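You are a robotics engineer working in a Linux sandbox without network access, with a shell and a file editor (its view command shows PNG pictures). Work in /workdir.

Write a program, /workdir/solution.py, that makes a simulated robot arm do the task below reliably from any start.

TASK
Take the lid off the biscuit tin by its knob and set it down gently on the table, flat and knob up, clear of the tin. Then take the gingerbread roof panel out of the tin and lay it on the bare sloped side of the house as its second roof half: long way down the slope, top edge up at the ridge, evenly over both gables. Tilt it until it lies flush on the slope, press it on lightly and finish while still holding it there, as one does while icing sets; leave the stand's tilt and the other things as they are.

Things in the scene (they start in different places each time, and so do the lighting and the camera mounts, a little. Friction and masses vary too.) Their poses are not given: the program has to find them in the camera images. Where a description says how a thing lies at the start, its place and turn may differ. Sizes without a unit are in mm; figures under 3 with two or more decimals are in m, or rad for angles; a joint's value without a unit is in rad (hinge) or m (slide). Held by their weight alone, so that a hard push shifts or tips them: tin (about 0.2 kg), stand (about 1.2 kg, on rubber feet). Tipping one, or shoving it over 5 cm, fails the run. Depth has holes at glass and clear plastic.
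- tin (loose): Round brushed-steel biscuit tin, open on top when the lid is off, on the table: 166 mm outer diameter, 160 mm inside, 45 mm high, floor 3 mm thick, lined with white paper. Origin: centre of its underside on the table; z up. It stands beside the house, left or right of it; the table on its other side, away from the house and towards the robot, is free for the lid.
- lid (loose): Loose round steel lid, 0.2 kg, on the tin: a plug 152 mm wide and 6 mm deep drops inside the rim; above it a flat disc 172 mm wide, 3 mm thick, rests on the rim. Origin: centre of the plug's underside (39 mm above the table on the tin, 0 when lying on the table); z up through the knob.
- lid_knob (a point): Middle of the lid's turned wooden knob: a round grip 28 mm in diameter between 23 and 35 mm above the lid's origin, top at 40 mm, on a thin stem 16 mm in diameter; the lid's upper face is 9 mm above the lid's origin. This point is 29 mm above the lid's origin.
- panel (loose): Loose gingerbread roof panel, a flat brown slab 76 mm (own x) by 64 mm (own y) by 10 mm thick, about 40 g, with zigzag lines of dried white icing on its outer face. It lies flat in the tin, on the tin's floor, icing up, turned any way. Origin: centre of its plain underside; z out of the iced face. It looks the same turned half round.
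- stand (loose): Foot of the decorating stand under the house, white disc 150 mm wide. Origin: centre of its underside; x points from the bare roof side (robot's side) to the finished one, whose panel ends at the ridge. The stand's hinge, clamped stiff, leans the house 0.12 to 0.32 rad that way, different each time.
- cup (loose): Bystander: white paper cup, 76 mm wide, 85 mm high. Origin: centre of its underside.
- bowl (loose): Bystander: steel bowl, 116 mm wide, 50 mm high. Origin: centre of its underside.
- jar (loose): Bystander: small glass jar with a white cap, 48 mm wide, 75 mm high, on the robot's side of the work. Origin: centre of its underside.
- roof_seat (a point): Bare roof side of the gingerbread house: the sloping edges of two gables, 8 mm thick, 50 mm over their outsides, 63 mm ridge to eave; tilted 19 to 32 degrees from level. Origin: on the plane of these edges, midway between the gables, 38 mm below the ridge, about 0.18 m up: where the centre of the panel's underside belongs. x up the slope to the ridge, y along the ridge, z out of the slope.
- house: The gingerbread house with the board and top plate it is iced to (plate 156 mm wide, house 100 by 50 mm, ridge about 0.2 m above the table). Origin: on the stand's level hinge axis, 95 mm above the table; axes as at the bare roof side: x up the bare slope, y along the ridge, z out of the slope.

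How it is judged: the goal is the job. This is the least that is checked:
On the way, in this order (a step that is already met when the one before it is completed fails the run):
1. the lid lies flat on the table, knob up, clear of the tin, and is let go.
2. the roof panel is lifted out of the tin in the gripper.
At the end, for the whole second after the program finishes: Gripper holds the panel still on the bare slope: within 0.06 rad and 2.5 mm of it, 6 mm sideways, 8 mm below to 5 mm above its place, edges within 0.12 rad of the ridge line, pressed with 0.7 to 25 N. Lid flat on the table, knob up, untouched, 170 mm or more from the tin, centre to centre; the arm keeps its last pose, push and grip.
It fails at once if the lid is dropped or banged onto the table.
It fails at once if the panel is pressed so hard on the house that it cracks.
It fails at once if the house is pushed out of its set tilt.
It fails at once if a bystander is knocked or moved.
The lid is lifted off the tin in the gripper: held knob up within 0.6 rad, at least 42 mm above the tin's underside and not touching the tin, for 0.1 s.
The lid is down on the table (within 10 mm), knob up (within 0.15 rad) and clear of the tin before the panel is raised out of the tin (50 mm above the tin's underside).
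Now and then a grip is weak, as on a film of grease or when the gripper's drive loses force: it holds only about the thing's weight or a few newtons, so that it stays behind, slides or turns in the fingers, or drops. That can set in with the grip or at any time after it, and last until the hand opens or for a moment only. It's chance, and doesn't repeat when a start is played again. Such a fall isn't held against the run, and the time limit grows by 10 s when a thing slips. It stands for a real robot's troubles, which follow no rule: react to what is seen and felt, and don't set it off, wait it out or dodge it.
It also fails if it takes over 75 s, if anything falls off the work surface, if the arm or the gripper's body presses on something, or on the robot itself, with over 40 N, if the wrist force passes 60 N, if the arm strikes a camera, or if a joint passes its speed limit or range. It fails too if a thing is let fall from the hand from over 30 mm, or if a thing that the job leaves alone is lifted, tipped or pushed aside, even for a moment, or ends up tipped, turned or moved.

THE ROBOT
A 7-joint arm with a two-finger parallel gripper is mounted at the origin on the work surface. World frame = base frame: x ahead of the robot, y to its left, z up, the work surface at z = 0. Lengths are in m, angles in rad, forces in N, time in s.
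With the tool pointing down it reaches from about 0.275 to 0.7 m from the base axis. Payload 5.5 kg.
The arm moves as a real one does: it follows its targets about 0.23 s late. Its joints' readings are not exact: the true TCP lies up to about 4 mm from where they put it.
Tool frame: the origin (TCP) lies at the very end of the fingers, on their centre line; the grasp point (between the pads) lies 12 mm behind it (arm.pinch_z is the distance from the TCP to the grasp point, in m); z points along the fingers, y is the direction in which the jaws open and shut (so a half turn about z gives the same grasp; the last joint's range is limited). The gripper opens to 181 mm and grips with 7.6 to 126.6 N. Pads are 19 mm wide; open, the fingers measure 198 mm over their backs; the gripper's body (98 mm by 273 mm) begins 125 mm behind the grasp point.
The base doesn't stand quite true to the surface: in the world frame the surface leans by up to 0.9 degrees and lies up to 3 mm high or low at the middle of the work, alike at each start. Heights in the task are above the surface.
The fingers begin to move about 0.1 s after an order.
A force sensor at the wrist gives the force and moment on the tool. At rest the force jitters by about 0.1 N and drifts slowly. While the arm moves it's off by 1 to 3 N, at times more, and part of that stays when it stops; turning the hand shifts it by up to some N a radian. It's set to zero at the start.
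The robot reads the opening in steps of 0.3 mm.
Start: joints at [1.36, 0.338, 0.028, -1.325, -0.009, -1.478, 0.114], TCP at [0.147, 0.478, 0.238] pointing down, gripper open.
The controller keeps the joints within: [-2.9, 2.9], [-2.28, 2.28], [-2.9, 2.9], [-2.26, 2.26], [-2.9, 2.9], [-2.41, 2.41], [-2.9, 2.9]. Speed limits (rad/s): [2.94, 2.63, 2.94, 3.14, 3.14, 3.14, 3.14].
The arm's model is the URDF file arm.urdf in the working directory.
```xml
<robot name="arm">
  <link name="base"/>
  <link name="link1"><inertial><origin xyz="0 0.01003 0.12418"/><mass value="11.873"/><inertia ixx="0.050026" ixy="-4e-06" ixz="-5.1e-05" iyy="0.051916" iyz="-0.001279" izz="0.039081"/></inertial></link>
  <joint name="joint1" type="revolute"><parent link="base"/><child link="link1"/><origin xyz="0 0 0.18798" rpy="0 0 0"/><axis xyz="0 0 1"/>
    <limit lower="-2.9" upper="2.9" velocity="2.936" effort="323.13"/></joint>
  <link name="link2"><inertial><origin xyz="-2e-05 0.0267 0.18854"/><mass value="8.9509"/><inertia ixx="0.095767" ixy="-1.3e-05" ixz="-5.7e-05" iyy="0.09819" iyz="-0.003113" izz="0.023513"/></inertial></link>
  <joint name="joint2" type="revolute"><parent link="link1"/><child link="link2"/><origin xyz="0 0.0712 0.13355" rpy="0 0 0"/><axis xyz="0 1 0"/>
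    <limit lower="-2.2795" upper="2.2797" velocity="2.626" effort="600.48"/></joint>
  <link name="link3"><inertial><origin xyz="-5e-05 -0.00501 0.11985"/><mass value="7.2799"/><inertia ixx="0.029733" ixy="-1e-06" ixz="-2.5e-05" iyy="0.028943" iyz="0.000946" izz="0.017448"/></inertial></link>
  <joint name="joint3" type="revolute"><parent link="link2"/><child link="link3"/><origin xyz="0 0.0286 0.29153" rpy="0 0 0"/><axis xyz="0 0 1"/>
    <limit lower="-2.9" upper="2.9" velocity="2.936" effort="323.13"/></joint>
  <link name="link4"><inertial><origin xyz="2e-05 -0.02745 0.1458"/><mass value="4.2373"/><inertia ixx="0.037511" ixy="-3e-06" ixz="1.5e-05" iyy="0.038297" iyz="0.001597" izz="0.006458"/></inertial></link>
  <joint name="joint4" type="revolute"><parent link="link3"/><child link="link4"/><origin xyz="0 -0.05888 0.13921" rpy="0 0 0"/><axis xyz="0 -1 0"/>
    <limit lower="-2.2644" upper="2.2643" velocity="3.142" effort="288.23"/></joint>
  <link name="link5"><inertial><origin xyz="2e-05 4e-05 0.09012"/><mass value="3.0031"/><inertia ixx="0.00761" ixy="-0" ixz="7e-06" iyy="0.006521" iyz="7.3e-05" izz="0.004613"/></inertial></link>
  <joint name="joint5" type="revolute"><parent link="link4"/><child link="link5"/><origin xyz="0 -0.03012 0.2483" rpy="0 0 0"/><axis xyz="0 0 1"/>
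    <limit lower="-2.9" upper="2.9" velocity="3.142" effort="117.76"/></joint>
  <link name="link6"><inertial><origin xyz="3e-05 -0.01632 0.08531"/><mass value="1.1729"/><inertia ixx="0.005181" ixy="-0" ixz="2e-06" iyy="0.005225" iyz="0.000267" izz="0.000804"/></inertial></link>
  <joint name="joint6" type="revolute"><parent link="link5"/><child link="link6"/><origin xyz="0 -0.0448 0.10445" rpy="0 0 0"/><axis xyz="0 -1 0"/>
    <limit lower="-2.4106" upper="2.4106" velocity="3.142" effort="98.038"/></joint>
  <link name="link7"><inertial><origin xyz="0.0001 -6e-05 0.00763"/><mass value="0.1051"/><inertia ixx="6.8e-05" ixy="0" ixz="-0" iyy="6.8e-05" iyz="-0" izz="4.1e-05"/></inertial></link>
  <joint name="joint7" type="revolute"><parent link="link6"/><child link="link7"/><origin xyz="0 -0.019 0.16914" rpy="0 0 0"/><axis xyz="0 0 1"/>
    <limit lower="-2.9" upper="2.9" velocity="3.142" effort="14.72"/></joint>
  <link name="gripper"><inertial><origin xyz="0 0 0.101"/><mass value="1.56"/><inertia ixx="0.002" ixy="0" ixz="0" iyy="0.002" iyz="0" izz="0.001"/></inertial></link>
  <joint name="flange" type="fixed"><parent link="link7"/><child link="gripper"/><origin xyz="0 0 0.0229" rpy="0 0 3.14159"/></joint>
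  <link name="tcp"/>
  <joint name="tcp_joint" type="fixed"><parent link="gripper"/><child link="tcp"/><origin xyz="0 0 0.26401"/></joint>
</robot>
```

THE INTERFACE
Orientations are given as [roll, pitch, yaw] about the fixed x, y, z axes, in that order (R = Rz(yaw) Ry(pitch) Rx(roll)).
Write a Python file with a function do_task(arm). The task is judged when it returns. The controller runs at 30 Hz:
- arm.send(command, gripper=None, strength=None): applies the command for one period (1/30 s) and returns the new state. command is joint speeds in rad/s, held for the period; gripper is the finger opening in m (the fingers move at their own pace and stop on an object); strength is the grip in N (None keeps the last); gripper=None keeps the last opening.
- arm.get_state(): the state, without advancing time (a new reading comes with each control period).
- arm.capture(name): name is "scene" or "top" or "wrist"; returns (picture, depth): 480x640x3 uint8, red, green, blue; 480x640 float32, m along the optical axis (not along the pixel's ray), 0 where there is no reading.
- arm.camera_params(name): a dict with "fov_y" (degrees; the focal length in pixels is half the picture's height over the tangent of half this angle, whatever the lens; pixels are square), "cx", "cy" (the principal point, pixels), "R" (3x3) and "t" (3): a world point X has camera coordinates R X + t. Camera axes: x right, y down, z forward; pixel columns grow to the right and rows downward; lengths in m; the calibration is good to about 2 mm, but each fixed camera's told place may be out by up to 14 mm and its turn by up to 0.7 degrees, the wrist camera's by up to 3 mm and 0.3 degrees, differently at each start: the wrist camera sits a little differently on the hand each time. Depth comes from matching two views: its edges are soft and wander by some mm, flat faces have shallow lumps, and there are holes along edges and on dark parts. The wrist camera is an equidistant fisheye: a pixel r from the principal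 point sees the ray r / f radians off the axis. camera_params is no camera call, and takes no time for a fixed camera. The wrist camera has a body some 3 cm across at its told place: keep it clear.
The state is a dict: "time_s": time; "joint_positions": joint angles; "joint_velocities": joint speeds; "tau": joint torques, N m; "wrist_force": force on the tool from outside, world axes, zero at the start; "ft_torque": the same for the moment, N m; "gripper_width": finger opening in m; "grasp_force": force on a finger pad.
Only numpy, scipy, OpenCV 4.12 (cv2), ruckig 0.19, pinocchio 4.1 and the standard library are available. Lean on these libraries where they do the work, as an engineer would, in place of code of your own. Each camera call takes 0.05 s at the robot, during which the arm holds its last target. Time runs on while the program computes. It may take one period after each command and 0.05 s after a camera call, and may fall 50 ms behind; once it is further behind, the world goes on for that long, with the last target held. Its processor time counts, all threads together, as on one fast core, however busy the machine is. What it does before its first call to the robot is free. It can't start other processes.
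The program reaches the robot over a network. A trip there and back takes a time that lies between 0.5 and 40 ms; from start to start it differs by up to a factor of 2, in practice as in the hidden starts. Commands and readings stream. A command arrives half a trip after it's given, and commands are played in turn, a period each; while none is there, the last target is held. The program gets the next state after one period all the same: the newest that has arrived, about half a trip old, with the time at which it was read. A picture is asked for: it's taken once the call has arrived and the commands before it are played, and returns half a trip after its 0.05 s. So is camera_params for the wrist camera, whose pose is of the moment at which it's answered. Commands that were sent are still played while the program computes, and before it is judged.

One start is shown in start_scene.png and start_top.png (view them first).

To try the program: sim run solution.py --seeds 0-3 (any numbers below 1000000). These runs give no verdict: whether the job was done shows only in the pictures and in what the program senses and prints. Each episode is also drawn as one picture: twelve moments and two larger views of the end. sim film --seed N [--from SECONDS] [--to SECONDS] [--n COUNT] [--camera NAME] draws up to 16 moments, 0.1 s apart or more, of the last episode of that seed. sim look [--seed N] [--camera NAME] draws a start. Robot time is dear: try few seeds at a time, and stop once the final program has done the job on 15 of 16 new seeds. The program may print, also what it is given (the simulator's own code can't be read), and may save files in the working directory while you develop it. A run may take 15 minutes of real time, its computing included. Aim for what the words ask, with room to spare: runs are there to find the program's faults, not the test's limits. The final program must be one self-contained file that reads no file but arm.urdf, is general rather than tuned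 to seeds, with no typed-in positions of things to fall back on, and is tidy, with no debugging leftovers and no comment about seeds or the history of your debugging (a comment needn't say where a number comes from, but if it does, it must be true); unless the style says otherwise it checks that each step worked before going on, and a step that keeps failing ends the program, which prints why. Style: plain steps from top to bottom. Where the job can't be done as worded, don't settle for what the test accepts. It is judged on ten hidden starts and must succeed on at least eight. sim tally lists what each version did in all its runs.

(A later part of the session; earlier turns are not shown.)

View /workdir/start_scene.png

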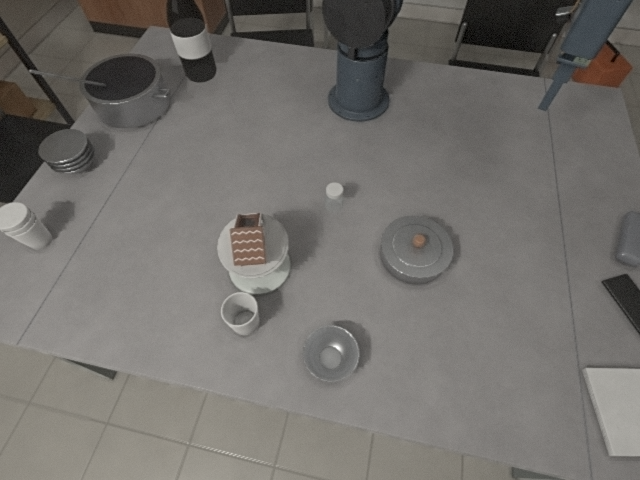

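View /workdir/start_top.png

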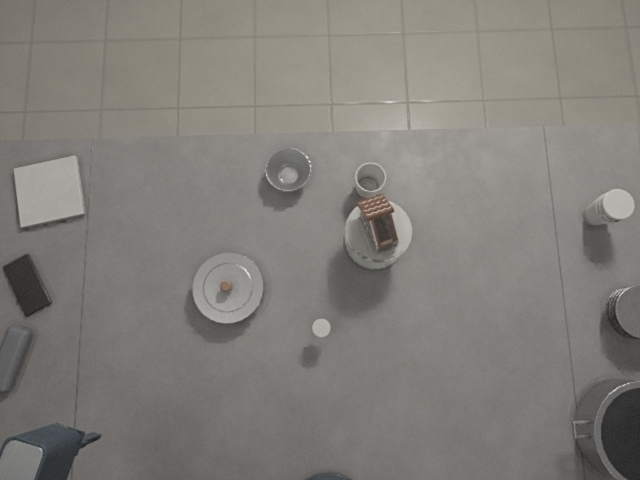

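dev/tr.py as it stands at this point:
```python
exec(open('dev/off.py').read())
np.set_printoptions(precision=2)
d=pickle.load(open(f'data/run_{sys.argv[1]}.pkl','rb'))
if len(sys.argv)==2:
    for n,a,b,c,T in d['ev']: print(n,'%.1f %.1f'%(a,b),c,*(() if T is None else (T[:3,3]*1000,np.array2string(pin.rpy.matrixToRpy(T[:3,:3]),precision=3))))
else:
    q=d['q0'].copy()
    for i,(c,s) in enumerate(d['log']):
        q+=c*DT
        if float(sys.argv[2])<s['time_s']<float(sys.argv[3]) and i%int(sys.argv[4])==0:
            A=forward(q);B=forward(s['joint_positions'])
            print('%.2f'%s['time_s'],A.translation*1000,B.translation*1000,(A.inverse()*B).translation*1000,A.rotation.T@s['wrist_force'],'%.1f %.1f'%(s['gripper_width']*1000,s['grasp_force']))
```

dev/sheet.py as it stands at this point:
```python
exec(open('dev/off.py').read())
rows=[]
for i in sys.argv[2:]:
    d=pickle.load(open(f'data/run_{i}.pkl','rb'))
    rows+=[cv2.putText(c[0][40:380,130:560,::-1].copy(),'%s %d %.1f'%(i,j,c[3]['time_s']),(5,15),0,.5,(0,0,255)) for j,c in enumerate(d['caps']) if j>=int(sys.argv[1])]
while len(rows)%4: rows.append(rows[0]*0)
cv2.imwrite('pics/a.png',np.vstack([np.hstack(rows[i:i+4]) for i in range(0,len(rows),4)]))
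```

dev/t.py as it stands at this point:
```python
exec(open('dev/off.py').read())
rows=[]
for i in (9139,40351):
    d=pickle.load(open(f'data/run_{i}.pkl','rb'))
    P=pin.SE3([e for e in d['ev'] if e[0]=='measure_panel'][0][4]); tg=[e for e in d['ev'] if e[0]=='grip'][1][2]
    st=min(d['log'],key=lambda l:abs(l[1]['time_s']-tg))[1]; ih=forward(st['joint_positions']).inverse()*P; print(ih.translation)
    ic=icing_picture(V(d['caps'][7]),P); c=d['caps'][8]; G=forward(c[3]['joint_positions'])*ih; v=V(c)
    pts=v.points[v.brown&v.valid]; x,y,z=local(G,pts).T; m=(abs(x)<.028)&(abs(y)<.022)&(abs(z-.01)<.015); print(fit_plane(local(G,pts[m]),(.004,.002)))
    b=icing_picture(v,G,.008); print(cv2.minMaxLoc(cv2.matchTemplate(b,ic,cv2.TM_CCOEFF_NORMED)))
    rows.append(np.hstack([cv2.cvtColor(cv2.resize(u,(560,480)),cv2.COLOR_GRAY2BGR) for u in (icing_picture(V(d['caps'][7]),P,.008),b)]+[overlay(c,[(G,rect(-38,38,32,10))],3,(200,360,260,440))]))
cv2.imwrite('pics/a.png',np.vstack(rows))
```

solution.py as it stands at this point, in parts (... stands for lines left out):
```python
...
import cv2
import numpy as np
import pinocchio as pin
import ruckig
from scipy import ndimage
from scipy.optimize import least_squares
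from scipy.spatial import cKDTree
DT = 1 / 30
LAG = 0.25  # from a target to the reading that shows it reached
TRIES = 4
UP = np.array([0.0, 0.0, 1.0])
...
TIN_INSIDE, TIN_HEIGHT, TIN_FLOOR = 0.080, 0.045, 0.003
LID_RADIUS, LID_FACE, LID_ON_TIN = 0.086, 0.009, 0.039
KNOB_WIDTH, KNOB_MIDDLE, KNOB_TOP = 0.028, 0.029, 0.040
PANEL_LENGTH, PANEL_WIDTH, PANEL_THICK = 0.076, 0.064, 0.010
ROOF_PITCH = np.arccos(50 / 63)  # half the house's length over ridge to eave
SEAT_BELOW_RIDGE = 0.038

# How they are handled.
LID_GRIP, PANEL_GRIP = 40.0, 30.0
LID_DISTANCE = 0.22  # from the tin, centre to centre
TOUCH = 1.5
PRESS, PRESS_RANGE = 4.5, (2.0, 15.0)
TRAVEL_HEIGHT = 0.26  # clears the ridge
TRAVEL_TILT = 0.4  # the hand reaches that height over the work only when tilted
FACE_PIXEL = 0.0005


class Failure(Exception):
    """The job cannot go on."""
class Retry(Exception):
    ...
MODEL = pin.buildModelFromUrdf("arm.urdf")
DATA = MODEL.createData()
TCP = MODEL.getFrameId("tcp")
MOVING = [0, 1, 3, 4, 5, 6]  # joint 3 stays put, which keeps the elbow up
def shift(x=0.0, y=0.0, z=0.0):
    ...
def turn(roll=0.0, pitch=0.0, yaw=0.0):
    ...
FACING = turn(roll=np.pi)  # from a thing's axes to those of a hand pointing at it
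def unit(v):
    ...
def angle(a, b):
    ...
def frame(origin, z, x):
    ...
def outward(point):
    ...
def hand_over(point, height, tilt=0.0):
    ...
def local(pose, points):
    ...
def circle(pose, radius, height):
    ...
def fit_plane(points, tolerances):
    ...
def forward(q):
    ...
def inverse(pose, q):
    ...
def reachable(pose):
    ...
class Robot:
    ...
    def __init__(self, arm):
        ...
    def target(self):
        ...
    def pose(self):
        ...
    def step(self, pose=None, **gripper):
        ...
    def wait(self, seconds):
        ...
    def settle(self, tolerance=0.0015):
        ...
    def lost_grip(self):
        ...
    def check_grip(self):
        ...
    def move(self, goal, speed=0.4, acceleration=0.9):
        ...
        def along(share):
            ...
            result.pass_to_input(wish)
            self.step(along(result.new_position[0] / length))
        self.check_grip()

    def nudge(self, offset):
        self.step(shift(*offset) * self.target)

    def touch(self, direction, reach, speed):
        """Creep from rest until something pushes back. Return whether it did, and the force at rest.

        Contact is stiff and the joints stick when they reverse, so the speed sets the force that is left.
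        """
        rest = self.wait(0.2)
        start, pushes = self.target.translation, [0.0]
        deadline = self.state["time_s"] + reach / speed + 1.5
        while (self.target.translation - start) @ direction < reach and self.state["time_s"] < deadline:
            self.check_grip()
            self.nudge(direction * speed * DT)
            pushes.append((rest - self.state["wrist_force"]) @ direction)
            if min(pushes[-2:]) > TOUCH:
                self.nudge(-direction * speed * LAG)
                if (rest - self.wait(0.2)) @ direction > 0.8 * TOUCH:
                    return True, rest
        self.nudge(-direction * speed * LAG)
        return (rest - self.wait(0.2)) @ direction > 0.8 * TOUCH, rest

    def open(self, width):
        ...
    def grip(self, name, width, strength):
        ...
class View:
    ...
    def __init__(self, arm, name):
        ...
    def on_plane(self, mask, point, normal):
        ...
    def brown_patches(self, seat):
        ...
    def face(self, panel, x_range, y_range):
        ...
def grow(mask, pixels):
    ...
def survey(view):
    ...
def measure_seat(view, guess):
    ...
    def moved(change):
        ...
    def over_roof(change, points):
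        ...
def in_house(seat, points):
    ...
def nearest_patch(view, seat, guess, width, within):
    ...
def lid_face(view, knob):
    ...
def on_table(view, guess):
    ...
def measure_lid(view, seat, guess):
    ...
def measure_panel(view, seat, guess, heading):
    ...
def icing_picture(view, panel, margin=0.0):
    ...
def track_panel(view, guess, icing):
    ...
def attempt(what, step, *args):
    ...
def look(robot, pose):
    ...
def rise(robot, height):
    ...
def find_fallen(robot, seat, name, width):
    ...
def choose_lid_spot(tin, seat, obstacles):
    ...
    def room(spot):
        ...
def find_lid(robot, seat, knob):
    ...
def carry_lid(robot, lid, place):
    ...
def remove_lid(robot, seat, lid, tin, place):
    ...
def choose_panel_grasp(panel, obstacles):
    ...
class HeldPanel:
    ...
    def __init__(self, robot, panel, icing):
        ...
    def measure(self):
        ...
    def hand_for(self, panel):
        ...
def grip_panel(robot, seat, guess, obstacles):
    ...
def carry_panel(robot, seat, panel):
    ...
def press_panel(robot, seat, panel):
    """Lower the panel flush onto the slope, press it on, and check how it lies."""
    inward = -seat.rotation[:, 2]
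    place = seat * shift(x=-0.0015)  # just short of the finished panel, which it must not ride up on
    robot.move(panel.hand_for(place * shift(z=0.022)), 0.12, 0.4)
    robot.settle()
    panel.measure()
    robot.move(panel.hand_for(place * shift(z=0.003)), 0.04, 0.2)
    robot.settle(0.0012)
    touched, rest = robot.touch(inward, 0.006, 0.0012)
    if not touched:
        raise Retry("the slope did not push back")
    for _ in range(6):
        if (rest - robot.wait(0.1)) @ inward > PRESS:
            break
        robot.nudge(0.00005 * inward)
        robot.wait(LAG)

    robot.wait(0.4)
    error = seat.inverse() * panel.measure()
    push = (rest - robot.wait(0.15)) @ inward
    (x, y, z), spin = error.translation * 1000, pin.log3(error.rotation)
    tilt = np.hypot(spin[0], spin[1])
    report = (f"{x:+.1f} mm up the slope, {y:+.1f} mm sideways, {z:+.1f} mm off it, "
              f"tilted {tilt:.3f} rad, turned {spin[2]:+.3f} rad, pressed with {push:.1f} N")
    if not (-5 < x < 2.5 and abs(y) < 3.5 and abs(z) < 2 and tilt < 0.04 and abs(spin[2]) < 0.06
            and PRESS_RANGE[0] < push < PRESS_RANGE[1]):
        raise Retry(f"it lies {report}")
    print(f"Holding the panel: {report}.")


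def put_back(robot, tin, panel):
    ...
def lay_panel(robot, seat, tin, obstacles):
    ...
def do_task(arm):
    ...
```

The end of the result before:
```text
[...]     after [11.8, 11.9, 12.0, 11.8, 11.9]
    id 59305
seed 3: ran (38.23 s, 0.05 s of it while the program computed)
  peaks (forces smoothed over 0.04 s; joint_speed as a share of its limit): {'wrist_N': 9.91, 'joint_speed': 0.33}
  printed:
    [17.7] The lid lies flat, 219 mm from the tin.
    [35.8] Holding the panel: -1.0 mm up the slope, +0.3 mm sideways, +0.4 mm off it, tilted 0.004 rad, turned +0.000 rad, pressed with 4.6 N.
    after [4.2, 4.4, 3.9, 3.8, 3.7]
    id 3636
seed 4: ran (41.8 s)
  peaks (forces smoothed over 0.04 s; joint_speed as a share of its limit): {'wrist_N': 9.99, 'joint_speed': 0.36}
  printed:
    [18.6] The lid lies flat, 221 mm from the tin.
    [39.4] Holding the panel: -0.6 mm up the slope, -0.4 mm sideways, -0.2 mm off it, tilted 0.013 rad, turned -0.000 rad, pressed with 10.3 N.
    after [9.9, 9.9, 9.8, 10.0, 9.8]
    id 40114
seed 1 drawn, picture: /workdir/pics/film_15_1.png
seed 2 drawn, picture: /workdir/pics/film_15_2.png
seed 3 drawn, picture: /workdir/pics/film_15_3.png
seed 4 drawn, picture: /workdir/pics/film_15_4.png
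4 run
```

```bash
cd /workdir; python3 dev/tr.py 59305; python3 dev/tr.py 59305 33 38.2 4; echo; python3 dev/tr.py 3636 33.8 37 3; echo;  python3 dev/tr.py 40351 38.2 39.3 1; python3 dev/sheet.py 8 40351 59305 3636 40114
```

View /workdir/pics/a.png

View /workdir/pics/film_15_3.png

```text
measure_seat 3.8 3.8 1 [ 696.96 -147.05  187.74] [-0.005 -0.421 -0.338]
measure_seat 4.9 4.9 2 [ 696.84 -146.25  187.69] [-0.006 -0.428 -0.348]
measure_lid 8.0 8.0 3 [573.81 145.89  38.73] [-0.013  0.003  0.25 ]
grip 9.7 10.2 3
on_table 13.9 13.9 4 [466.62 337.43  -4.45] [-0.01   0.005  0.626]
touch 14.9 16.4 4
measure_lid 18.4 18.4 5 [465.93 337.51  -3.11] [-0.01   0.007  0.627]
measure_panel 20.0 20.0 6 [567.99 143.63   1.91] [-0.01   0.001  0.455]
touch 22.8 25.2 6
grip 25.2 25.8 6
track_panel 27.1 27.1 7 [567.11 143.08  65.68] [-0.013  0.003  0.455]
track_panel 30.9 30.9 8 [ 687.47 -143.08  208.07] [-0.005 -0.431 -0.349]
touch 32.0 35.1 8
track_panel 38.0 38.0 9 [ 696.31 -145.96  187.81] [-0.006 -0.415 -0.349]
33.04 [ 695.31 -146.02  189.97] [ 695.38 -146.54  190.89] [ 0.61  0.46 -0.73] [-0.5   0.05  0.2 ] 63.5 30.0
33.17 [ 695.37 -146.04  189.82] [ 695.44 -146.56  190.74] [ 0.6   0.47 -0.73] [-0.53  0.27  0.26] 63.5 30.0
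33.31 [ 695.43 -146.06  189.68] [ 695.51 -146.58  190.6 ] [ 0.6   0.46 -0.73] [-0.48  0.3   0.31] 63.5 30.0
33.44 [ 695.49 -146.09  189.53] [ 695.62 -146.44  190.43] [ 0.59  0.29 -0.71] [-0.27  0.25  0.23] 63.5 30.0
33.58 [ 695.56 -146.11  189.39] [ 695.88 -145.89  190.21] [ 0.55 -0.32 -0.66] [-0.68  0.12  0.16] 63.5 30.0
33.71 [ 695.62 -146.14  189.24] [ 695.94 -145.88  190.06] [ 0.54 -0.35 -0.66] [-0.39  0.37  0.11] 63.5 30.0
33.84 [ 695.68 -146.16  189.1 ] [ 696.   -145.86  189.91] [ 0.52 -0.39 -0.66] [-0.6   0.32  0.23] 63.5 30.0
33.98 [ 695.74 -146.18  188.95] [ 696.07 -145.85  189.76] [ 0.52 -0.43 -0.66] [-0.18  0.47  0.23] 63.5 30.0
34.11 [ 695.8  -146.21  188.8 ] [ 696.14 -145.84  189.62] [ 0.51 -0.46 -0.66] [-0.22  0.2   0.22] 63.5 30.0
34.24 [ 695.87 -146.23  188.66] [ 696.21 -145.82  189.46] [ 0.5  -0.5  -0.66] [-0.22  0.29  0.42] 63.5 30.0
34.38 [ 695.93 -146.25  188.51] [ 696.27 -145.8   189.32] [ 0.49 -0.54 -0.66] [-0.28  0.33  0.04] 63.5 30.0
34.51 [ 695.99 -146.28  188.37] [ 696.3  -146.29  189.24] [ 0.63 -0.09 -0.68] [-0.32  0.25  0.24] 63.5 30.0
34.64 [ 696.05 -146.3   188.22] [ 696.33 -146.51  189.11] [ 0.67  0.11 -0.67] [-0.47  0.32  0.36] 63.5 30.0
34.77 [ 696.11 -146.32  188.08] [ 696.4  -146.5   188.96] [ 0.66  0.07 -0.67] [-0.31  0.36 -0.14] 63.5 30.0
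34.91 [ 696.18 -146.35  187.93] [ 696.46 -146.51  188.88] [ 0.69  0.05 -0.73] [-0.49  0.79 -1.68] 63.9 30.0
35.04 [ 696.06 -146.3   188.2 ] [ 696.5  -146.51  188.83] [ 0.7   0.04 -0.37] [-0.41  0.86 -2.93] 63.9 30.0
35.17 [ 696.06 -146.3   188.2 ] [ 696.5  -146.51  188.83] [ 0.7   0.04 -0.37] [-0.58  0.86 -2.89] 63.9 30.0
35.31 [ 696.08 -146.31  188.16] [ 696.51 -146.5   188.83] [ 0.7   0.03 -0.42] [-0.41  0.99 -3.05] 63.9 30.0
35.44 [ 696.08 -146.31  188.16] [ 696.51 -146.5   188.83] [ 0.7   0.04 -0.42] [-0.41  1.   -3.05] 63.9 30.0
35.58 [ 696.08 -146.31  188.16] [ 696.51 -146.5   188.83] [ 0.71  0.03 -0.42] [-0.49  1.05 -3.03] 63.9 30.0
35.71 [ 696.1  -146.32  188.11] [ 696.5  -146.5   188.84] [ 0.7   0.04 -0.47] [-0.43  1.   -2.97] 63.9 30.0
35.84 [ 696.1  -146.32  188.11] [ 696.51 -146.5   188.83] [ 0.7   0.03 -0.47] [-0.5   0.93 -2.9 ] 63.9 30.0
35.98 [ 696.1  -146.32  188.11] [ 696.5  -146.5   188.84] [ 0.7   0.04 -0.47] [-0.56  0.88 -2.86] 63.9 30.0
36.11 [ 696.12 -146.33  188.07] [ 696.51 -146.5   188.84] [ 0.71  0.03 -0.53] [-0.64  0.79 -3.12] 63.9 30.0
36.24 [ 696.12 -146.33  188.07] [ 696.5  -146.5   188.83] [ 0.7   0.04 -0.52] [-0.42  0.95 -2.9 ] 63.9 30.0
36.38 [ 696.12 -146.33  188.07] [ 696.5  -146.5   188.83] [ 0.7   0.04 -0.52] [-0.48  0.91 -2.97] 63.9 30.0
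36.51 [ 696.14 -146.33  188.02] [ 696.5  -146.5   188.83] [ 0.7   0.04 -0.57] [-0.47  0.96 -2.9 ] 63.9 30.0
36.64 [ 696.14 -146.33  188.02] [ 696.5  -146.5   188.83] [ 0.7   0.04 -0.57] [-0.5   0.97 -2.79] 63.9 30.0
36.77 [ 696.14 -146.33  188.02] [ 696.5  -146.5   188.83] [ 0.7   0.03 -0.57] [-0.48  0.92 -2.88] 63.9 30.0
36.91 [ 696.16 -146.34  187.98] [ 696.5  -146.51  188.83] [ 0.71  0.04 -0.62] [-0.37  1.08 -2.91] 63.9 30.0
37.04 [ 696.16 -146.34  187.98] [ 696.51 -146.5   188.83] [ 0.7   0.03 -0.62] [-0.47  0.94 -3.01] 63.9 30.0
37.17 [ 696.16 -146.34  187.98] [ 696.51 -146.51  188.84] [ 0.71  0.04 -0.63] [-0.53  1.03 -3.  ] 63.9 30.0
37.31 [ 696.18 -146.35  187.93] [ 696.75 -146.47  188.94] [ 0.95 -0.08 -0.67] [-0.8   0.49 -3.13] 63.9 30.0
37.44 [ 696.18 -146.35  187.93] [ 696.78 -146.48  188.87] [ 0.95 -0.08 -0.6 ] [-0.11  0.75 -5.19] 63.9 30.0
37.58 [ 696.18 -146.35  187.93] [ 696.88 -146.49  188.76] [ 0.99 -0.1  -0.46] [  0.57   1.34 -11.84] 63.9 30.0
37.71 [ 696.18 -146.35  187.93] [ 696.88 -146.51  188.77] [ 1.   -0.09 -0.47] [  0.4    1.38 -11.9 ] 63.9 30.0
37.84 [ 696.18 -146.35  187.93] [ 696.88 -146.5   188.77] [ 1.   -0.1  -0.46] [  0.31   1.59 -11.71] 63.9 30.0
38.03 [ 696.18 -146.35  187.93] [ 696.88 -146.5   188.76] [ 1.   -0.1  -0.46] [  0.25   1.6  -11.84] 63.9 30.0
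38.17 [ 696.18 -146.35  187.93] [ 696.88 -146.5   188.77] [ 1.   -0.1  -0.47] [  0.2    1.6  -11.84] 63.9 30.0

33.82 [630.74  76.19 185.54] [630.99  76.49 186.32] [ 0.47 -0.35 -0.65] [-0.27  0.03  0.43] 63.5 30.0
33.92 [630.79  76.18 185.43] [631.04  76.48 186.21] [ 0.47 -0.35 -0.65] [-0.18  0.07  0.56] 63.5 30.0
34.02 [630.83  76.16 185.32] [631.09  76.46 186.1 ] [ 0.47 -0.35 -0.65] [-0.12  0.23  0.4 ] 63.5 30.0
34.12 [630.88  76.15 185.21] [631.13  76.46 185.99] [ 0.47 -0.36 -0.64] [-0.04  0.17  0.31] 63.5 30.0
34.22 [630.93  76.14 185.1 ] [631.18  76.44 185.88] [ 0.47 -0.35 -0.65] [-0.12  0.11  0.31] 63.5 30.0
34.32 [630.98  76.13 184.99] [631.22  76.43 185.77] [ 0.47 -0.35 -0.64] [-0.04  0.01  0.55] 63.5 30.0
34.42 [631.02  76.11 184.88] [631.27  76.41 185.66] [ 0.47 -0.35 -0.65] [-0.13 -0.13  0.58] 63.5 30.0
34.52 [631.07  76.1  184.77] [631.32  76.4  185.55] [ 0.47 -0.35 -0.64] [-0.15  0.01  0.38] 63.5 30.0
34.62 [631.12  76.09 184.66] [631.37  76.39 185.44] [ 0.47 -0.35 -0.65] [-0.06 -0.02  0.59] 63.5 30.0
34.72 [631.16  76.07 184.55] [631.42  76.37 185.34] [ 0.48 -0.35 -0.65] [-0.07  0.04 -0.09] 63.5 30.0
34.82 [631.21  76.06 184.44] [631.48  76.36 185.28] [ 0.51 -0.35 -0.69] [-0.26  0.14 -1.64] 63.5 30.0
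34.92 [631.11  76.09 184.68] [631.52  76.34 185.23] [ 0.53 -0.35 -0.37] [-0.28  0.2  -3.96] 63.5 30.0
35.02 [631.11  76.09 184.68] [631.53  76.34 185.23] [ 0.54 -0.35 -0.37] [-0.54  0.23 -4.33] 63.5 30.0
35.12 [631.11  76.09 184.68] [631.53  76.34 185.23] [ 0.54 -0.35 -0.36] [-0.38  0.31 -4.2 ] 63.5 30.0
35.22 [631.11  76.09 184.68] [631.53  76.34 185.23] [ 0.54 -0.34 -0.36] [-0.45  0.14 -4.23] 63.5 30.0
35.32 [631.11  76.09 184.68] [631.53  76.34 185.23] [ 0.54 -0.34 -0.36] [-0.6   0.18 -4.17] 63.5 30.0
35.42 [631.11  76.09 184.68] [631.53  76.34 185.23] [ 0.54 -0.35 -0.36] [-0.68  0.31 -4.3 ] 63.5 30.0
35.52 [631.11  76.09 184.68] [631.53  76.33 185.23] [ 0.54 -0.34 -0.37] [-0.64  0.13 -4.3 ] 63.5 30.0
35.67 [631.11  76.09 184.68] [631.53  76.34 185.22] [ 0.53 -0.35 -0.36] [-0.69  0.05 -4.37] 63.5 30.0
35.77 [631.11  76.09 184.68] [631.53  76.34 185.23] [ 0.53 -0.35 -0.36] [-0.55  0.21 -4.2 ] 63.5 30.0
35.88 [631.11  76.09 184.68] [631.53  76.34 185.23] [ 0.54 -0.35 -0.37] [-0.47  0.29 -4.22] 63.5 30.0
35.98 [631.11  76.09 184.68] [631.53  76.34 185.23] [ 0.54 -0.35 -0.36] [-0.4   0.09 -4.38] 63.5 30.0
36.08 [631.11  76.09 184.68] [631.53  76.34 185.23] [ 0.54 -0.35 -0.36] [-0.46  0.15 -4.29] 63.5 30.0
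36.17 [631.11  76.09 184.68] [631.54  76.18 185.26] [ 0.6  -0.19 -0.37] [-0.05 -0.97 -4.12] 63.5 30.0
36.27 [631.11  76.09 184.68] [631.54  75.81 185.3 ] [ 0.7   0.17 -0.37] [-0.08 -0.83 -3.92] 63.5 30.0
36.38 [631.11  76.09 184.68] [631.54  75.79 185.3 ] [ 0.7   0.19 -0.36] [-0.3  -0.64 -3.86] 63.5 30.0
36.48 [631.11  76.09 184.68] [631.54  75.79 185.3 ] [ 0.7   0.18 -0.36] [-0.19 -0.83 -3.88] 63.5 30.0
36.58 [631.11  76.09 184.68] [631.54  75.78 185.3 ] [ 0.7   0.19 -0.36] [-0.24 -0.76 -3.96] 63.5 30.0
36.67 [631.11  76.09 184.68] [631.54  75.79 185.3 ] [ 0.7   0.19 -0.37] [-0.23 -0.69 -4.01] 63.5 30.0
36.77 [631.11  76.09 184.68] [631.54  75.79 185.3 ] [ 0.7   0.19 -0.36] [-0.35 -0.75 -3.88] 63.5 30.0

38.22 [682.06 181.52 183.68] [682.44 181.28 184.5 ] [ 0.74  0.21 -0.54] [-0.97 -0.64 -3.36] 63.5 30.0
38.25 [682.06 181.52 183.68] [682.45 181.27 184.51] [ 0.74  0.21 -0.54] [-0.7  -0.53 -3.38] 63.5 30.0
38.28 [682.06 181.52 183.68] [682.45 181.28 184.51] [ 0.74  0.21 -0.55] [-0.78 -0.55 -3.38] 63.5 30.0
38.32 [682.06 181.52 183.68] [682.44 181.28 184.5 ] [ 0.73  0.21 -0.54] [-1.02 -0.61 -3.4 ] 63.5 30.0
38.35 [682.09 181.52 183.64] [682.45 181.28 184.51] [ 0.74  0.21 -0.59] [-0.79 -0.62 -3.25] 63.5 30.0
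38.38 [682.09 181.52 183.64] [682.45 181.28 184.51] [ 0.74  0.21 -0.59] [-0.8  -0.77 -3.34] 63.5 30.0
38.42 [682.09 181.52 183.64] [682.45 181.28 184.51] [ 0.74  0.21 -0.59] [-0.81 -0.64 -3.32] 63.5 30.0
38.45 [682.09 181.52 183.64] [682.45 181.28 184.51] [ 0.74  0.21 -0.59] [-0.79 -0.56 -3.4 ] 63.5 30.0
38.48 [682.09 181.52 183.64] [682.45 181.27 184.51] [ 0.74  0.21 -0.59] [-0.83 -0.57 -3.31] 63.5 30.0
38.52 [682.09 181.52 183.64] [682.45 181.28 184.51] [ 0.74  0.21 -0.59] [-0.68 -0.61 -3.26] 63.5 30.0
38.55 [682.09 181.52 183.64] [682.44 181.28 184.51] [ 0.74  0.21 -0.59] [-0.92 -0.65 -3.28] 63.5 30.0
38.58 [682.09 181.52 183.64] [682.45 181.28 184.51] [ 0.74  0.21 -0.59] [-1.08 -0.56 -3.22] 63.5 30.0
38.62 [682.09 181.52 183.64] [682.45 181.28 184.51] [ 0.75  0.21 -0.6 ] [-0.87 -0.75 -3.28] 63.5 30.0
38.65 [682.09 181.52 183.64] [682.45 181.28 184.51] [ 0.74  0.21 -0.59] [-0.81 -0.65 -3.32] 63.5 30.0
38.68 [682.09 181.52 183.64] [682.51 181.32 184.53] [ 0.8   0.17 -0.59] [-1.25  0.13 -3.18] 63.5 30.0
38.72 [682.09 181.52 183.64] [682.57 181.39 184.56] [ 0.86  0.09 -0.59] [-0.78  0.21 -3.43] 63.5 30.0
38.75 [682.11 181.51 183.59] [682.58 181.39 184.56] [ 0.87  0.09 -0.64] [-0.84  0.52 -3.15] 63.5 30.0
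38.78 [682.11 181.51 183.59] [682.58 181.39 184.57] [ 0.87  0.08 -0.64] [-0.95  0.48 -3.13] 63.5 30.0
38.82 [682.11 181.51 183.59] [682.58 181.39 184.56] [ 0.87  0.08 -0.64] [-0.97  0.6  -3.37] 63.5 30.0
38.85 [682.11 181.51 183.59] [682.58 181.39 184.56] [ 0.87  0.09 -0.64] [-0.75  0.54 -3.16] 63.5 30.0
38.88 [682.11 181.51 183.59] [682.58 181.39 184.56] [ 0.87  0.09 -0.64] [-0.85  0.47 -3.32] 63.5 30.0
38.92 [682.11 181.51 183.59] [682.58 181.39 184.57] [ 0.87  0.08 -0.64] [-1.08  0.43 -3.26] 63.5 30.0
38.95 [682.11 181.51 183.59] [682.58 181.39 184.56] [ 0.87  0.09 -0.64] [-0.99  0.46 -3.39] 63.5 30.0
38.98 [682.11 181.51 183.59] [682.58 181.39 184.51] [ 0.85  0.09 -0.59] [-0.13  0.36 -4.76] 63.5 30.0
39.02 [682.11 181.51 183.59] [682.6  181.39 184.44] [ 0.83  0.09 -0.52] [ 1.04  0.26 -7.77] 63.5 30.0
39.05 [682.11 181.51 183.59] [682.63 181.42 184.4 ] [ 0.84  0.05 -0.47] [  0.92   1.   -10.39] 63.5 30.0
39.08 [682.11 181.51 183.59] [682.67 181.44 184.39] [ 0.86  0.02 -0.45] [  0.57   1.76 -11.33] 63.5 30.0
39.12 [682.11 181.51 183.59] [682.66 181.44 184.39] [ 0.86  0.03 -0.45] [  0.77   1.79 -11.55] 63.5 30.0
39.15 [682.11 181.51 183.59] [682.66 181.44 184.39] [ 0.86  0.02 -0.45] [  0.81   1.75 -11.5 ] 63.5 30.0
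39.18 [682.11 181.51 183.59] [682.66 181.44 184.39] [ 0.86  0.03 -0.45] [  0.85   1.71 -11.6 ] 63.5 30.0
39.22 [682.11 181.51 183.59] [682.66 181.44 184.38] [ 0.85  0.02 -0.45] [  0.59   1.67 -11.6 ] 63.5 30.0
39.25 [682.11 181.51 183.59] [682.66 181.44 184.38] [ 0.85  0.03 -0.44] [  0.87   1.74 -11.34] 63.5 30.0
39.28 [682.11 181.51 183.59] [682.66 181.44 184.39] [ 0.86  0.03 -0.45] [  0.66   1.73 -11.53] 63.5 30.0
```

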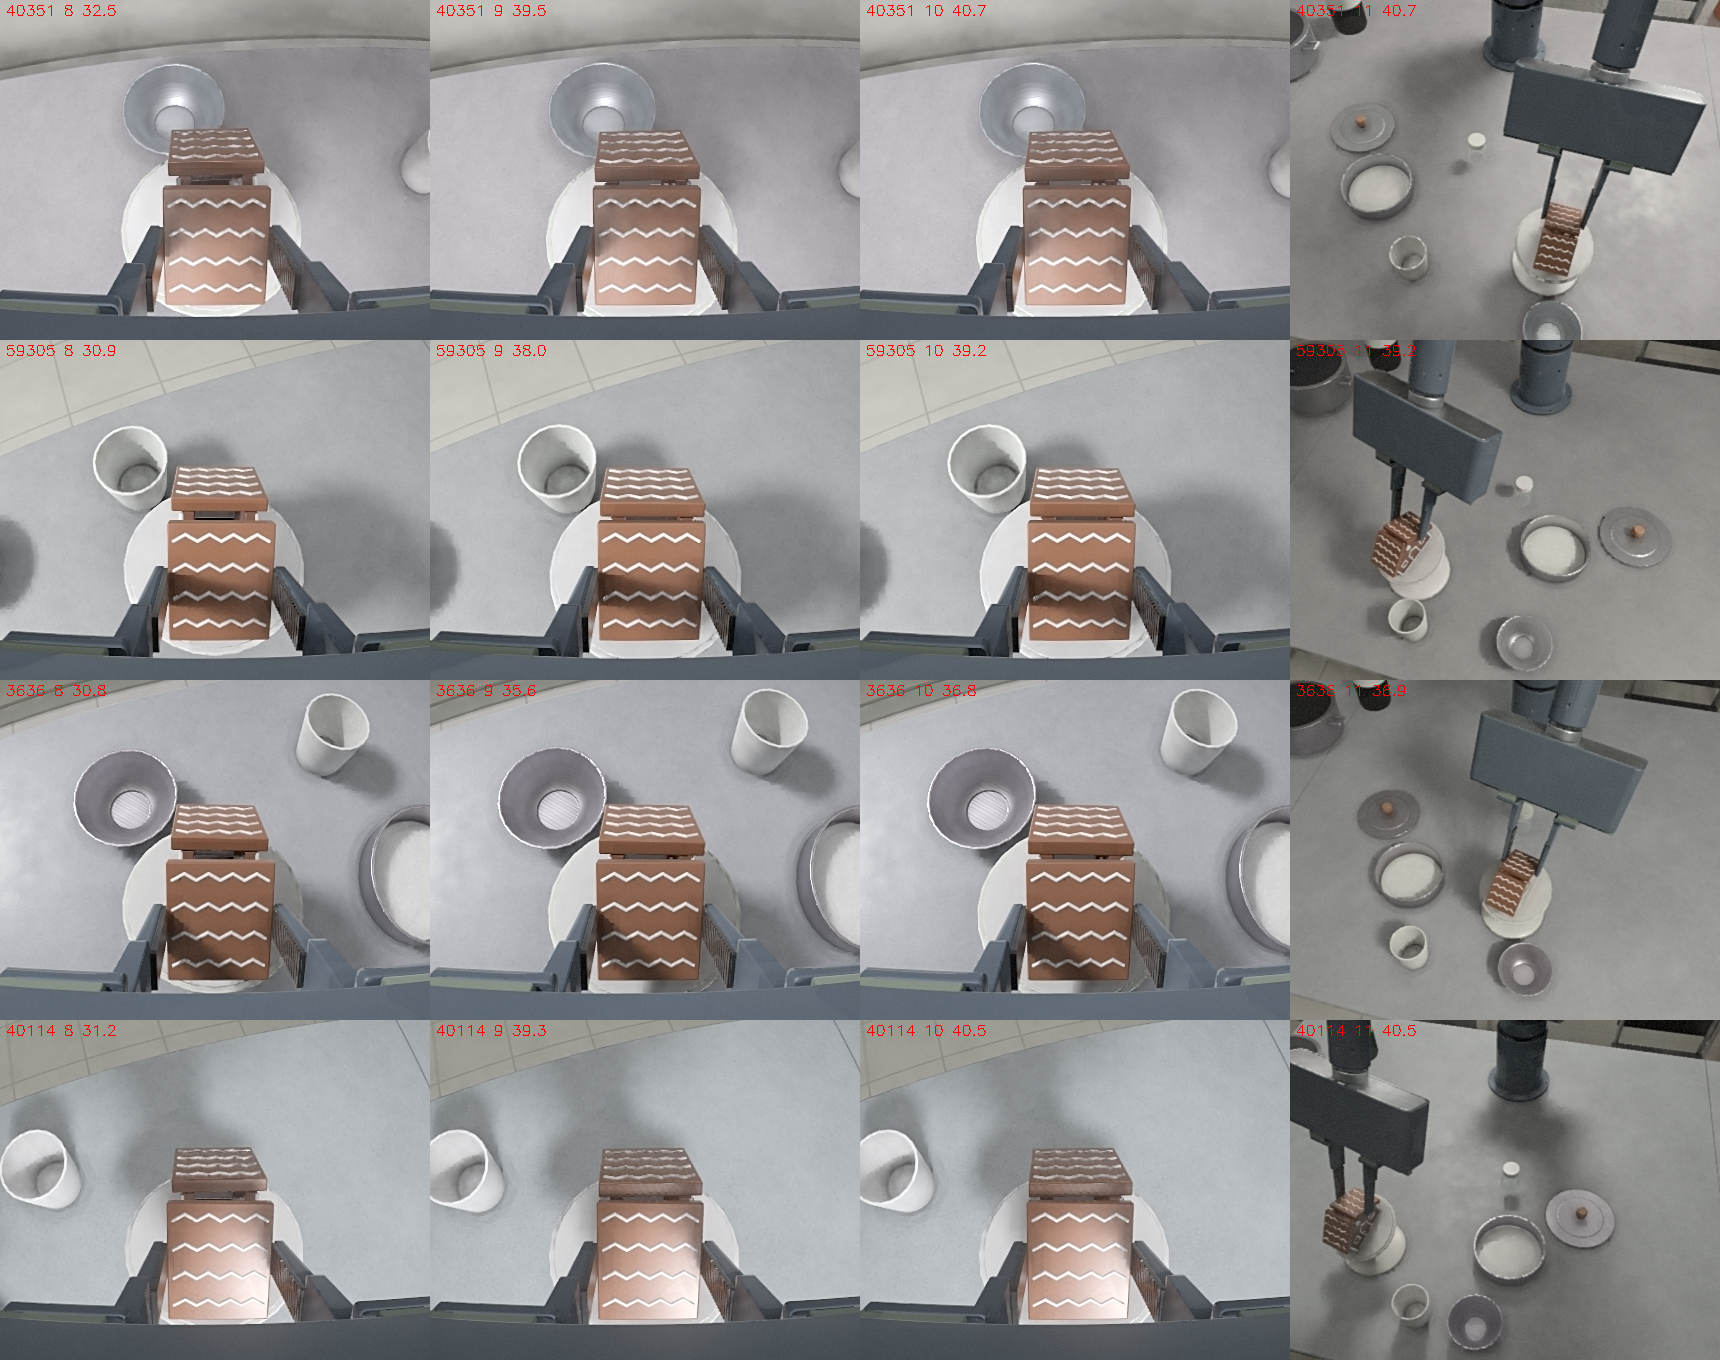

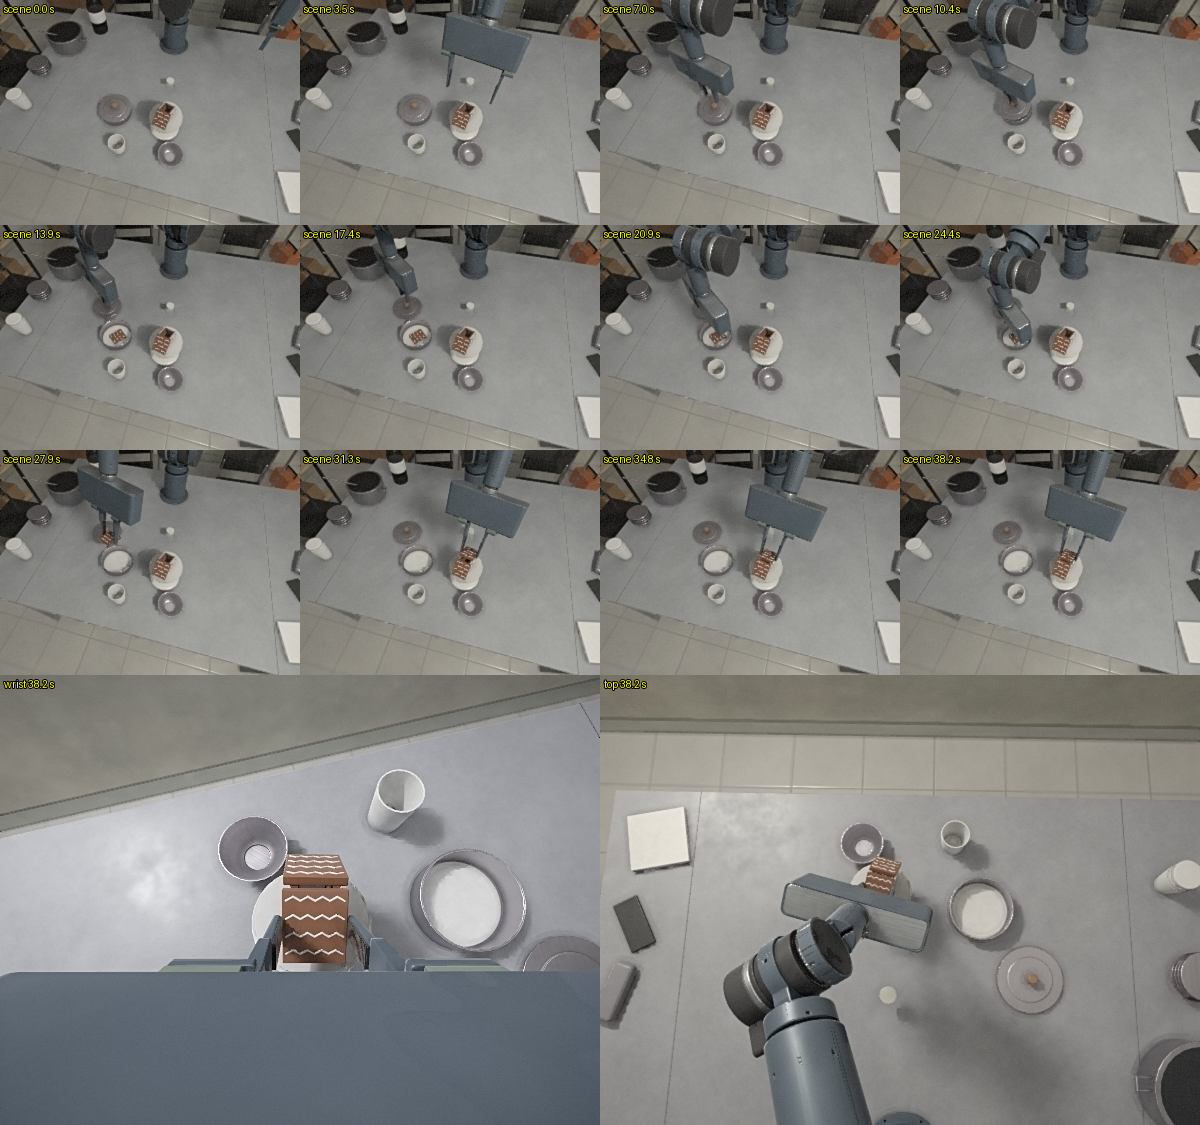

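```bash
cd /workdir; cat > dev/t.py <<'E'
exec(open('dev/off.py').read())
rows=[]
for i in (40351,59305,3636):
    d=pickle.load(open(f'data/run_{i}.pkl','rb'))
    S=pin.SE3([e for e in d['ev'] if e[0]=='measure_seat'][-1][4]); e=[e for e in d['ev'] if e[0]=='track_panel'][-1]; P=pin.SE3(e[4]); c=d['caps'][e[3]]
    b=(175,255,285,415)
    rows.append(np.hstack([overlay(c,[],5,b),overlay(c,housepolys(S)[3:]+[(P,rect(-38,38,32,10)),(P,rect(37.9,38,32,0))],5,b),overlay(d['caps'][2],housepolys(S)[3:],5,b)]))
    ic=icing_picture(V(d['caps'][6]),pin.SE3([e for e in d['ev'] if e[0]=='measure_panel'][-1][4]))
    print(np.mean(ic>.12),[cv2.matchTemplate(icing_picture(V(d['caps'][e[3]]),pin.SE3(e[4]),.012),ic,cv2.TM_CCOEFF_NORMED).max() for e in d['ev'] if e[0]=='track_panel'])
cv2.imwrite('pics/a.png',np.vstack(rows))
E
python3 dev/t.py
```

View /workdir/pics/a.png

```text
0.1920770202020202 [np.float32(0.93788517), np.float32(0.9532236), np.float32(0.952903)]
0.21251578282828282 [np.float32(0.96211964), np.float32(0.93664974), np.float32(0.9373458)]
0.19862689393939395 [np.float32(0.9203906), np.float32(0.9174819), np.float32(0.92352027)]
```

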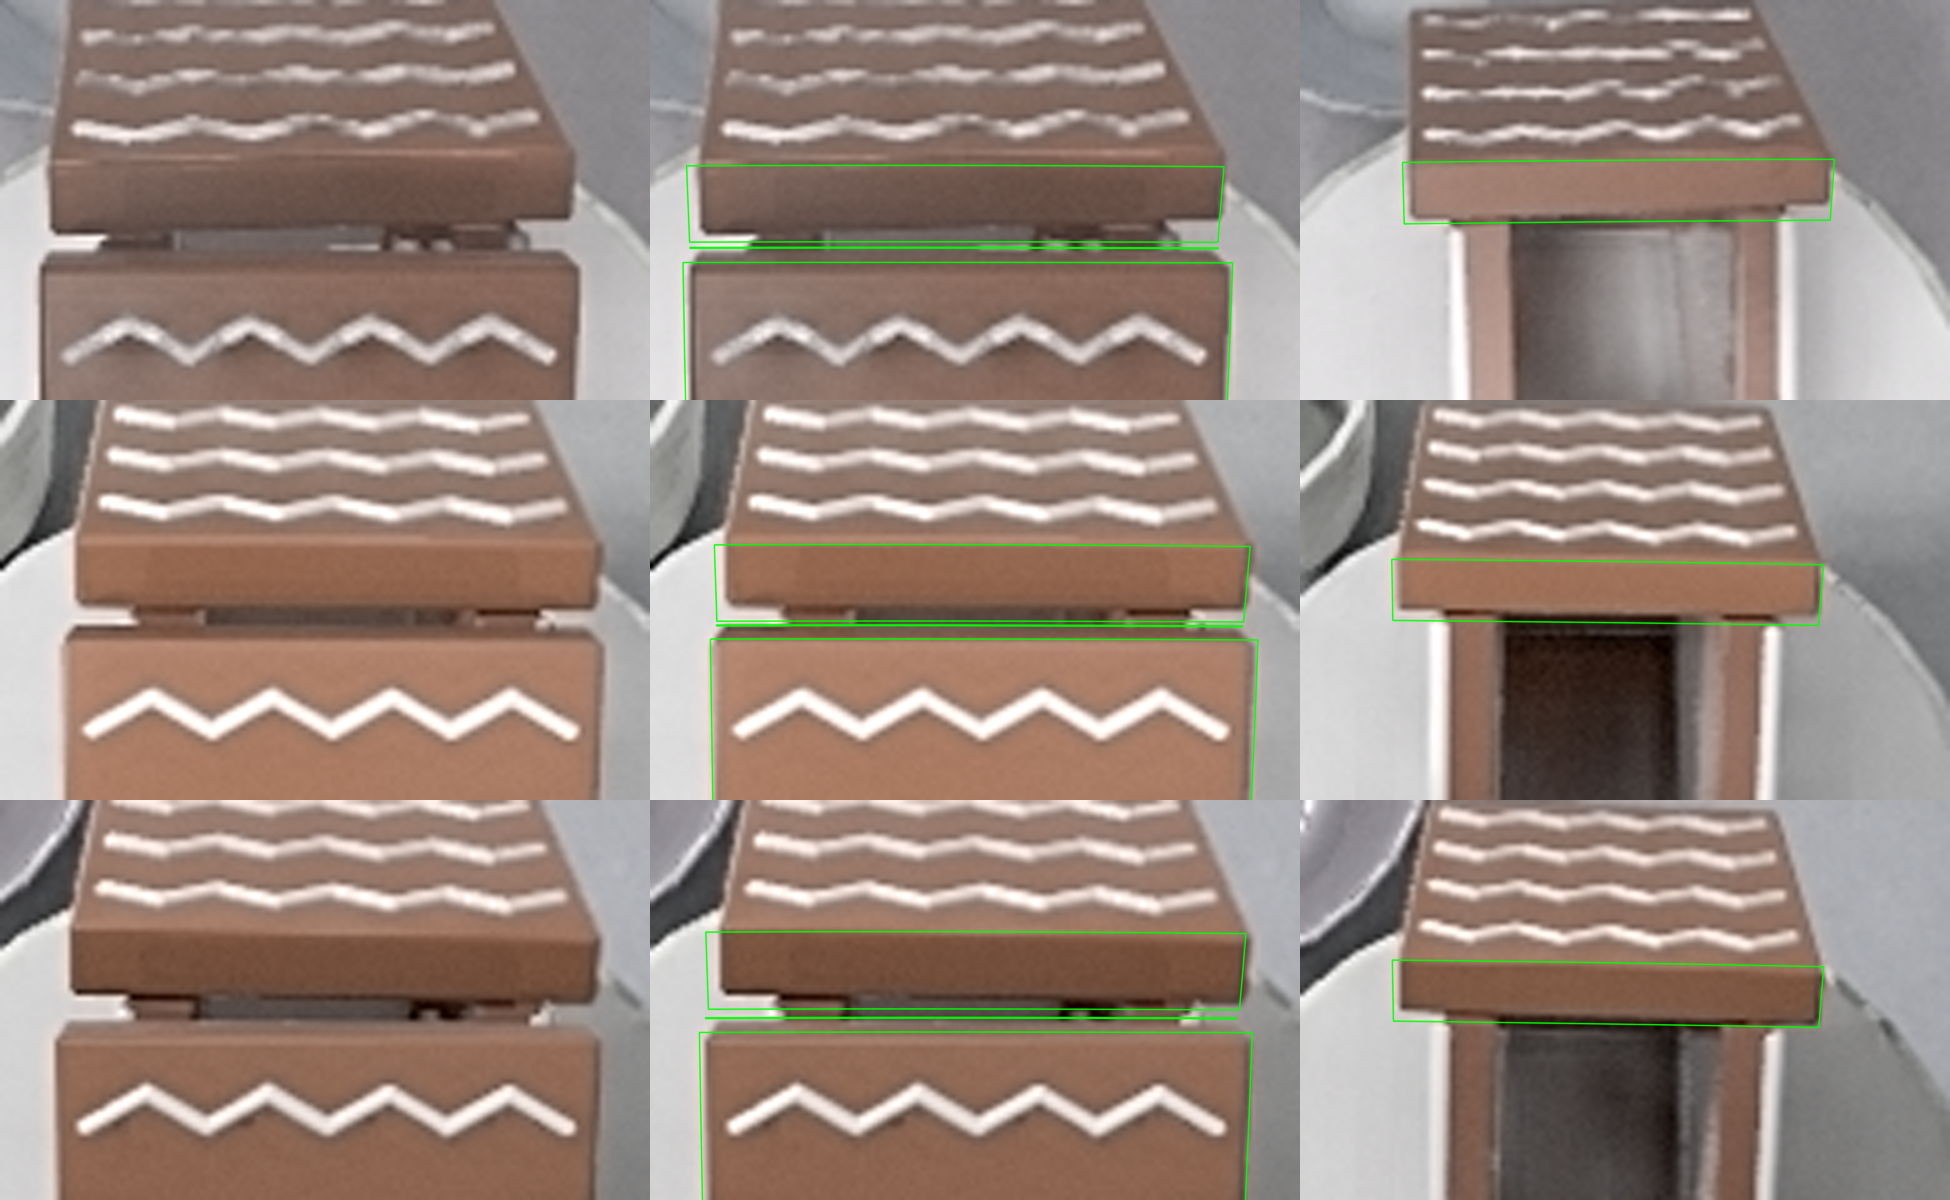

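```bash
cd /workdir; head -9 dev/edit.py > dev/ed.py; cat dev/ed.py - > dev/e2.py <<'E'
rep('TOUCH = 1.5\nPRESS, PRESS_RANGE = 4.5, (2.0, 15.0)\n','TOUCH, PRESS = 1.5, 3.0  # forces that end a creep; the arm then coasts to a few newtons more\nPRESS_RANGE = (2.0, 15.0)\n')
rep('def touch(self, direction, reach, speed):','def touch(self, direction, reach, speed, force=TOUCH):')
rep('min(pushes[-2:]) > TOUCH','min(pushes[-2:]) > force')
rep('''direction > 0.8 * TOUCH:
''','''direction > 0.8 * force:
''')
rep('''    def open(''','''    def freeze_base(self):
        """Put the base joint's target where the joint is; otherwise it hunts around it."""
        q = self.q.copy()
        q[0] = self.state["joint_positions"][0]
        self.step(forward(q))

    def open(''')
block('    place = seat * shift(x=-0.0015)','    error = seat.inv','''    robot.move(panel.hand_for(seat * shift(z=0.022)), 0.12, 0.4)
    robot.settle()
    panel.measure()
    robot.move(panel.hand_for(seat * shift(z=0.0025)), 0.04, 0.2)
    robot.settle(0.0012)
    touched, rest = robot.touch(inward, 0.0055, 0.0012, PRESS)
    if not touched:
        raise Retry("the slope did not push back")
    robot.freeze_base()

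    robot.wait(0.5)
''')
rep('-5 < x < 2.5','-4 < x < 3.5')
open('solution.py','w').write(s)
E
python3 dev/e2.py; cat solution.py dev/wrap.py > dev/run.py; sim run dev/run.py --seeds 5-10
```

```text
seed 5: ran (38.67 s, 0.12 s of it while the program computed)
  peaks (forces smoothed over 0.04 s; joint_speed as a share of its limit): {'wrist_N': 9.5, 'joint_speed': 0.48}
  printed:
    [18.1] The lid lies flat, 219 mm from the tin.
    [36.2] Holding the panel: +0.4 mm up the slope, +0.5 mm sideways, +0.5 mm off it, tilted 0.002 rad, turned -0.000 rad, pressed with 5.3 N.
    after [5.0, 5.4, 5.4, 5.5, 5.5]
    id 61956
seed 6: ran (40.08 s, 0.06 s of it while the program computed)
  peaks (forces smoothed over 0.04 s; joint_speed as a share of its limit): {'wrist_N': 14.61, 'joint_speed': 0.42}
  printed:
    [18.7] The lid lies flat, 221 mm from the tin.
    [37.6] Holding the panel: +0.7 mm up the slope, -0.4 mm sideways, -0.2 mm off it, tilted 0.010 rad, turned -0.000 rad, pressed with 5.1 N.
    after [5.1, 5.2, 5.2, 5.1, 5.3]
    id 32309
seed 7: ran (39.53 s, 0.05 s of it while the program computed)
  peaks (forces smoothed over 0.04 s; joint_speed as a share of its limit): {'wrist_N': 15.32, 'joint_speed': 0.48}
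  printed:
    [18.0] The lid lies flat, 218 mm from the tin.
    [37.1] Holding the panel: +0.7 mm up the slope, +0.0 mm sideways, +0.1 mm off it, tilted 0.011 rad, turned +0.000 rad, pressed with 7.1 N.
    after [6.8, 6.8, 6.8, 6.9, 7.0]
    id 56378
seed 8: ran (37.59 s, 0.06 s of it while the program computed)
  peaks (forces smoothed over 0.04 s; joint_speed as a share of its limit): {'wrist_N': 9.59, 'joint_speed': 0.38}
  printed:
    [18.0] The lid lies flat, 222 mm from the tin.
    [35.1] Holding the panel: +0.7 mm up the slope, +0.2 mm sideways, +0.5 mm off it, tilted 0.009 rad, turned +0.001 rad, pressed with 5.7 N.
    after [5.4, 5.4, 5.3, 5.3, 5.5]
    id 43320
seed 9: ran (38.27 s)
  peaks (forces smoothed over 0.04 s; joint_speed as a share of its limit): {'wrist_N': 15.76, 'joint_speed': 0.48}
  printed:
    [17.5] The lid lies flat, 220 mm from the tin.
    [35.9] Holding the panel: +1.1 mm up the slope, -0.1 mm sideways, +0.4 mm off it, tilted 0.006 rad, turned +0.000 rad, pressed with 6.2 N.
    after [5.8, 5.8, 6.0, 6.0, 5.9]
    id 32481
seed 10: ran (39.03 s)
  peaks (forces smoothed over 0.04 s; joint_speed as a share of its limit): {'wrist_N': 12.98, 'joint_speed': 0.5}
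  printed:
    [18.4] The lid lies flat, 223 mm from the tin.
    [36.6] Holding the panel: +1.1 mm up the slope, -1.1 mm sideways, +0.7 mm off it, tilted 0.008 rad, turned +0.000 rad, pressed with 12.7 N.
    after [12.5, 12.6, 12.6, 12.6, 12.6]
    id 26207
seed 5 drawn, picture: /workdir/pics/film_21_5.png
seed 6 drawn, picture: /workdir/pics/film_21_6.png
seed 7 drawn, picture: /workdir/pics/film_21_7.png
seed 8 drawn, picture: /workdir/pics/film_21_8.png
seed 9 drawn, picture: /workdir/pics/film_21_9.png
seed 10 drawn, picture: /workdir/pics/film_21_10.png
6 run
```

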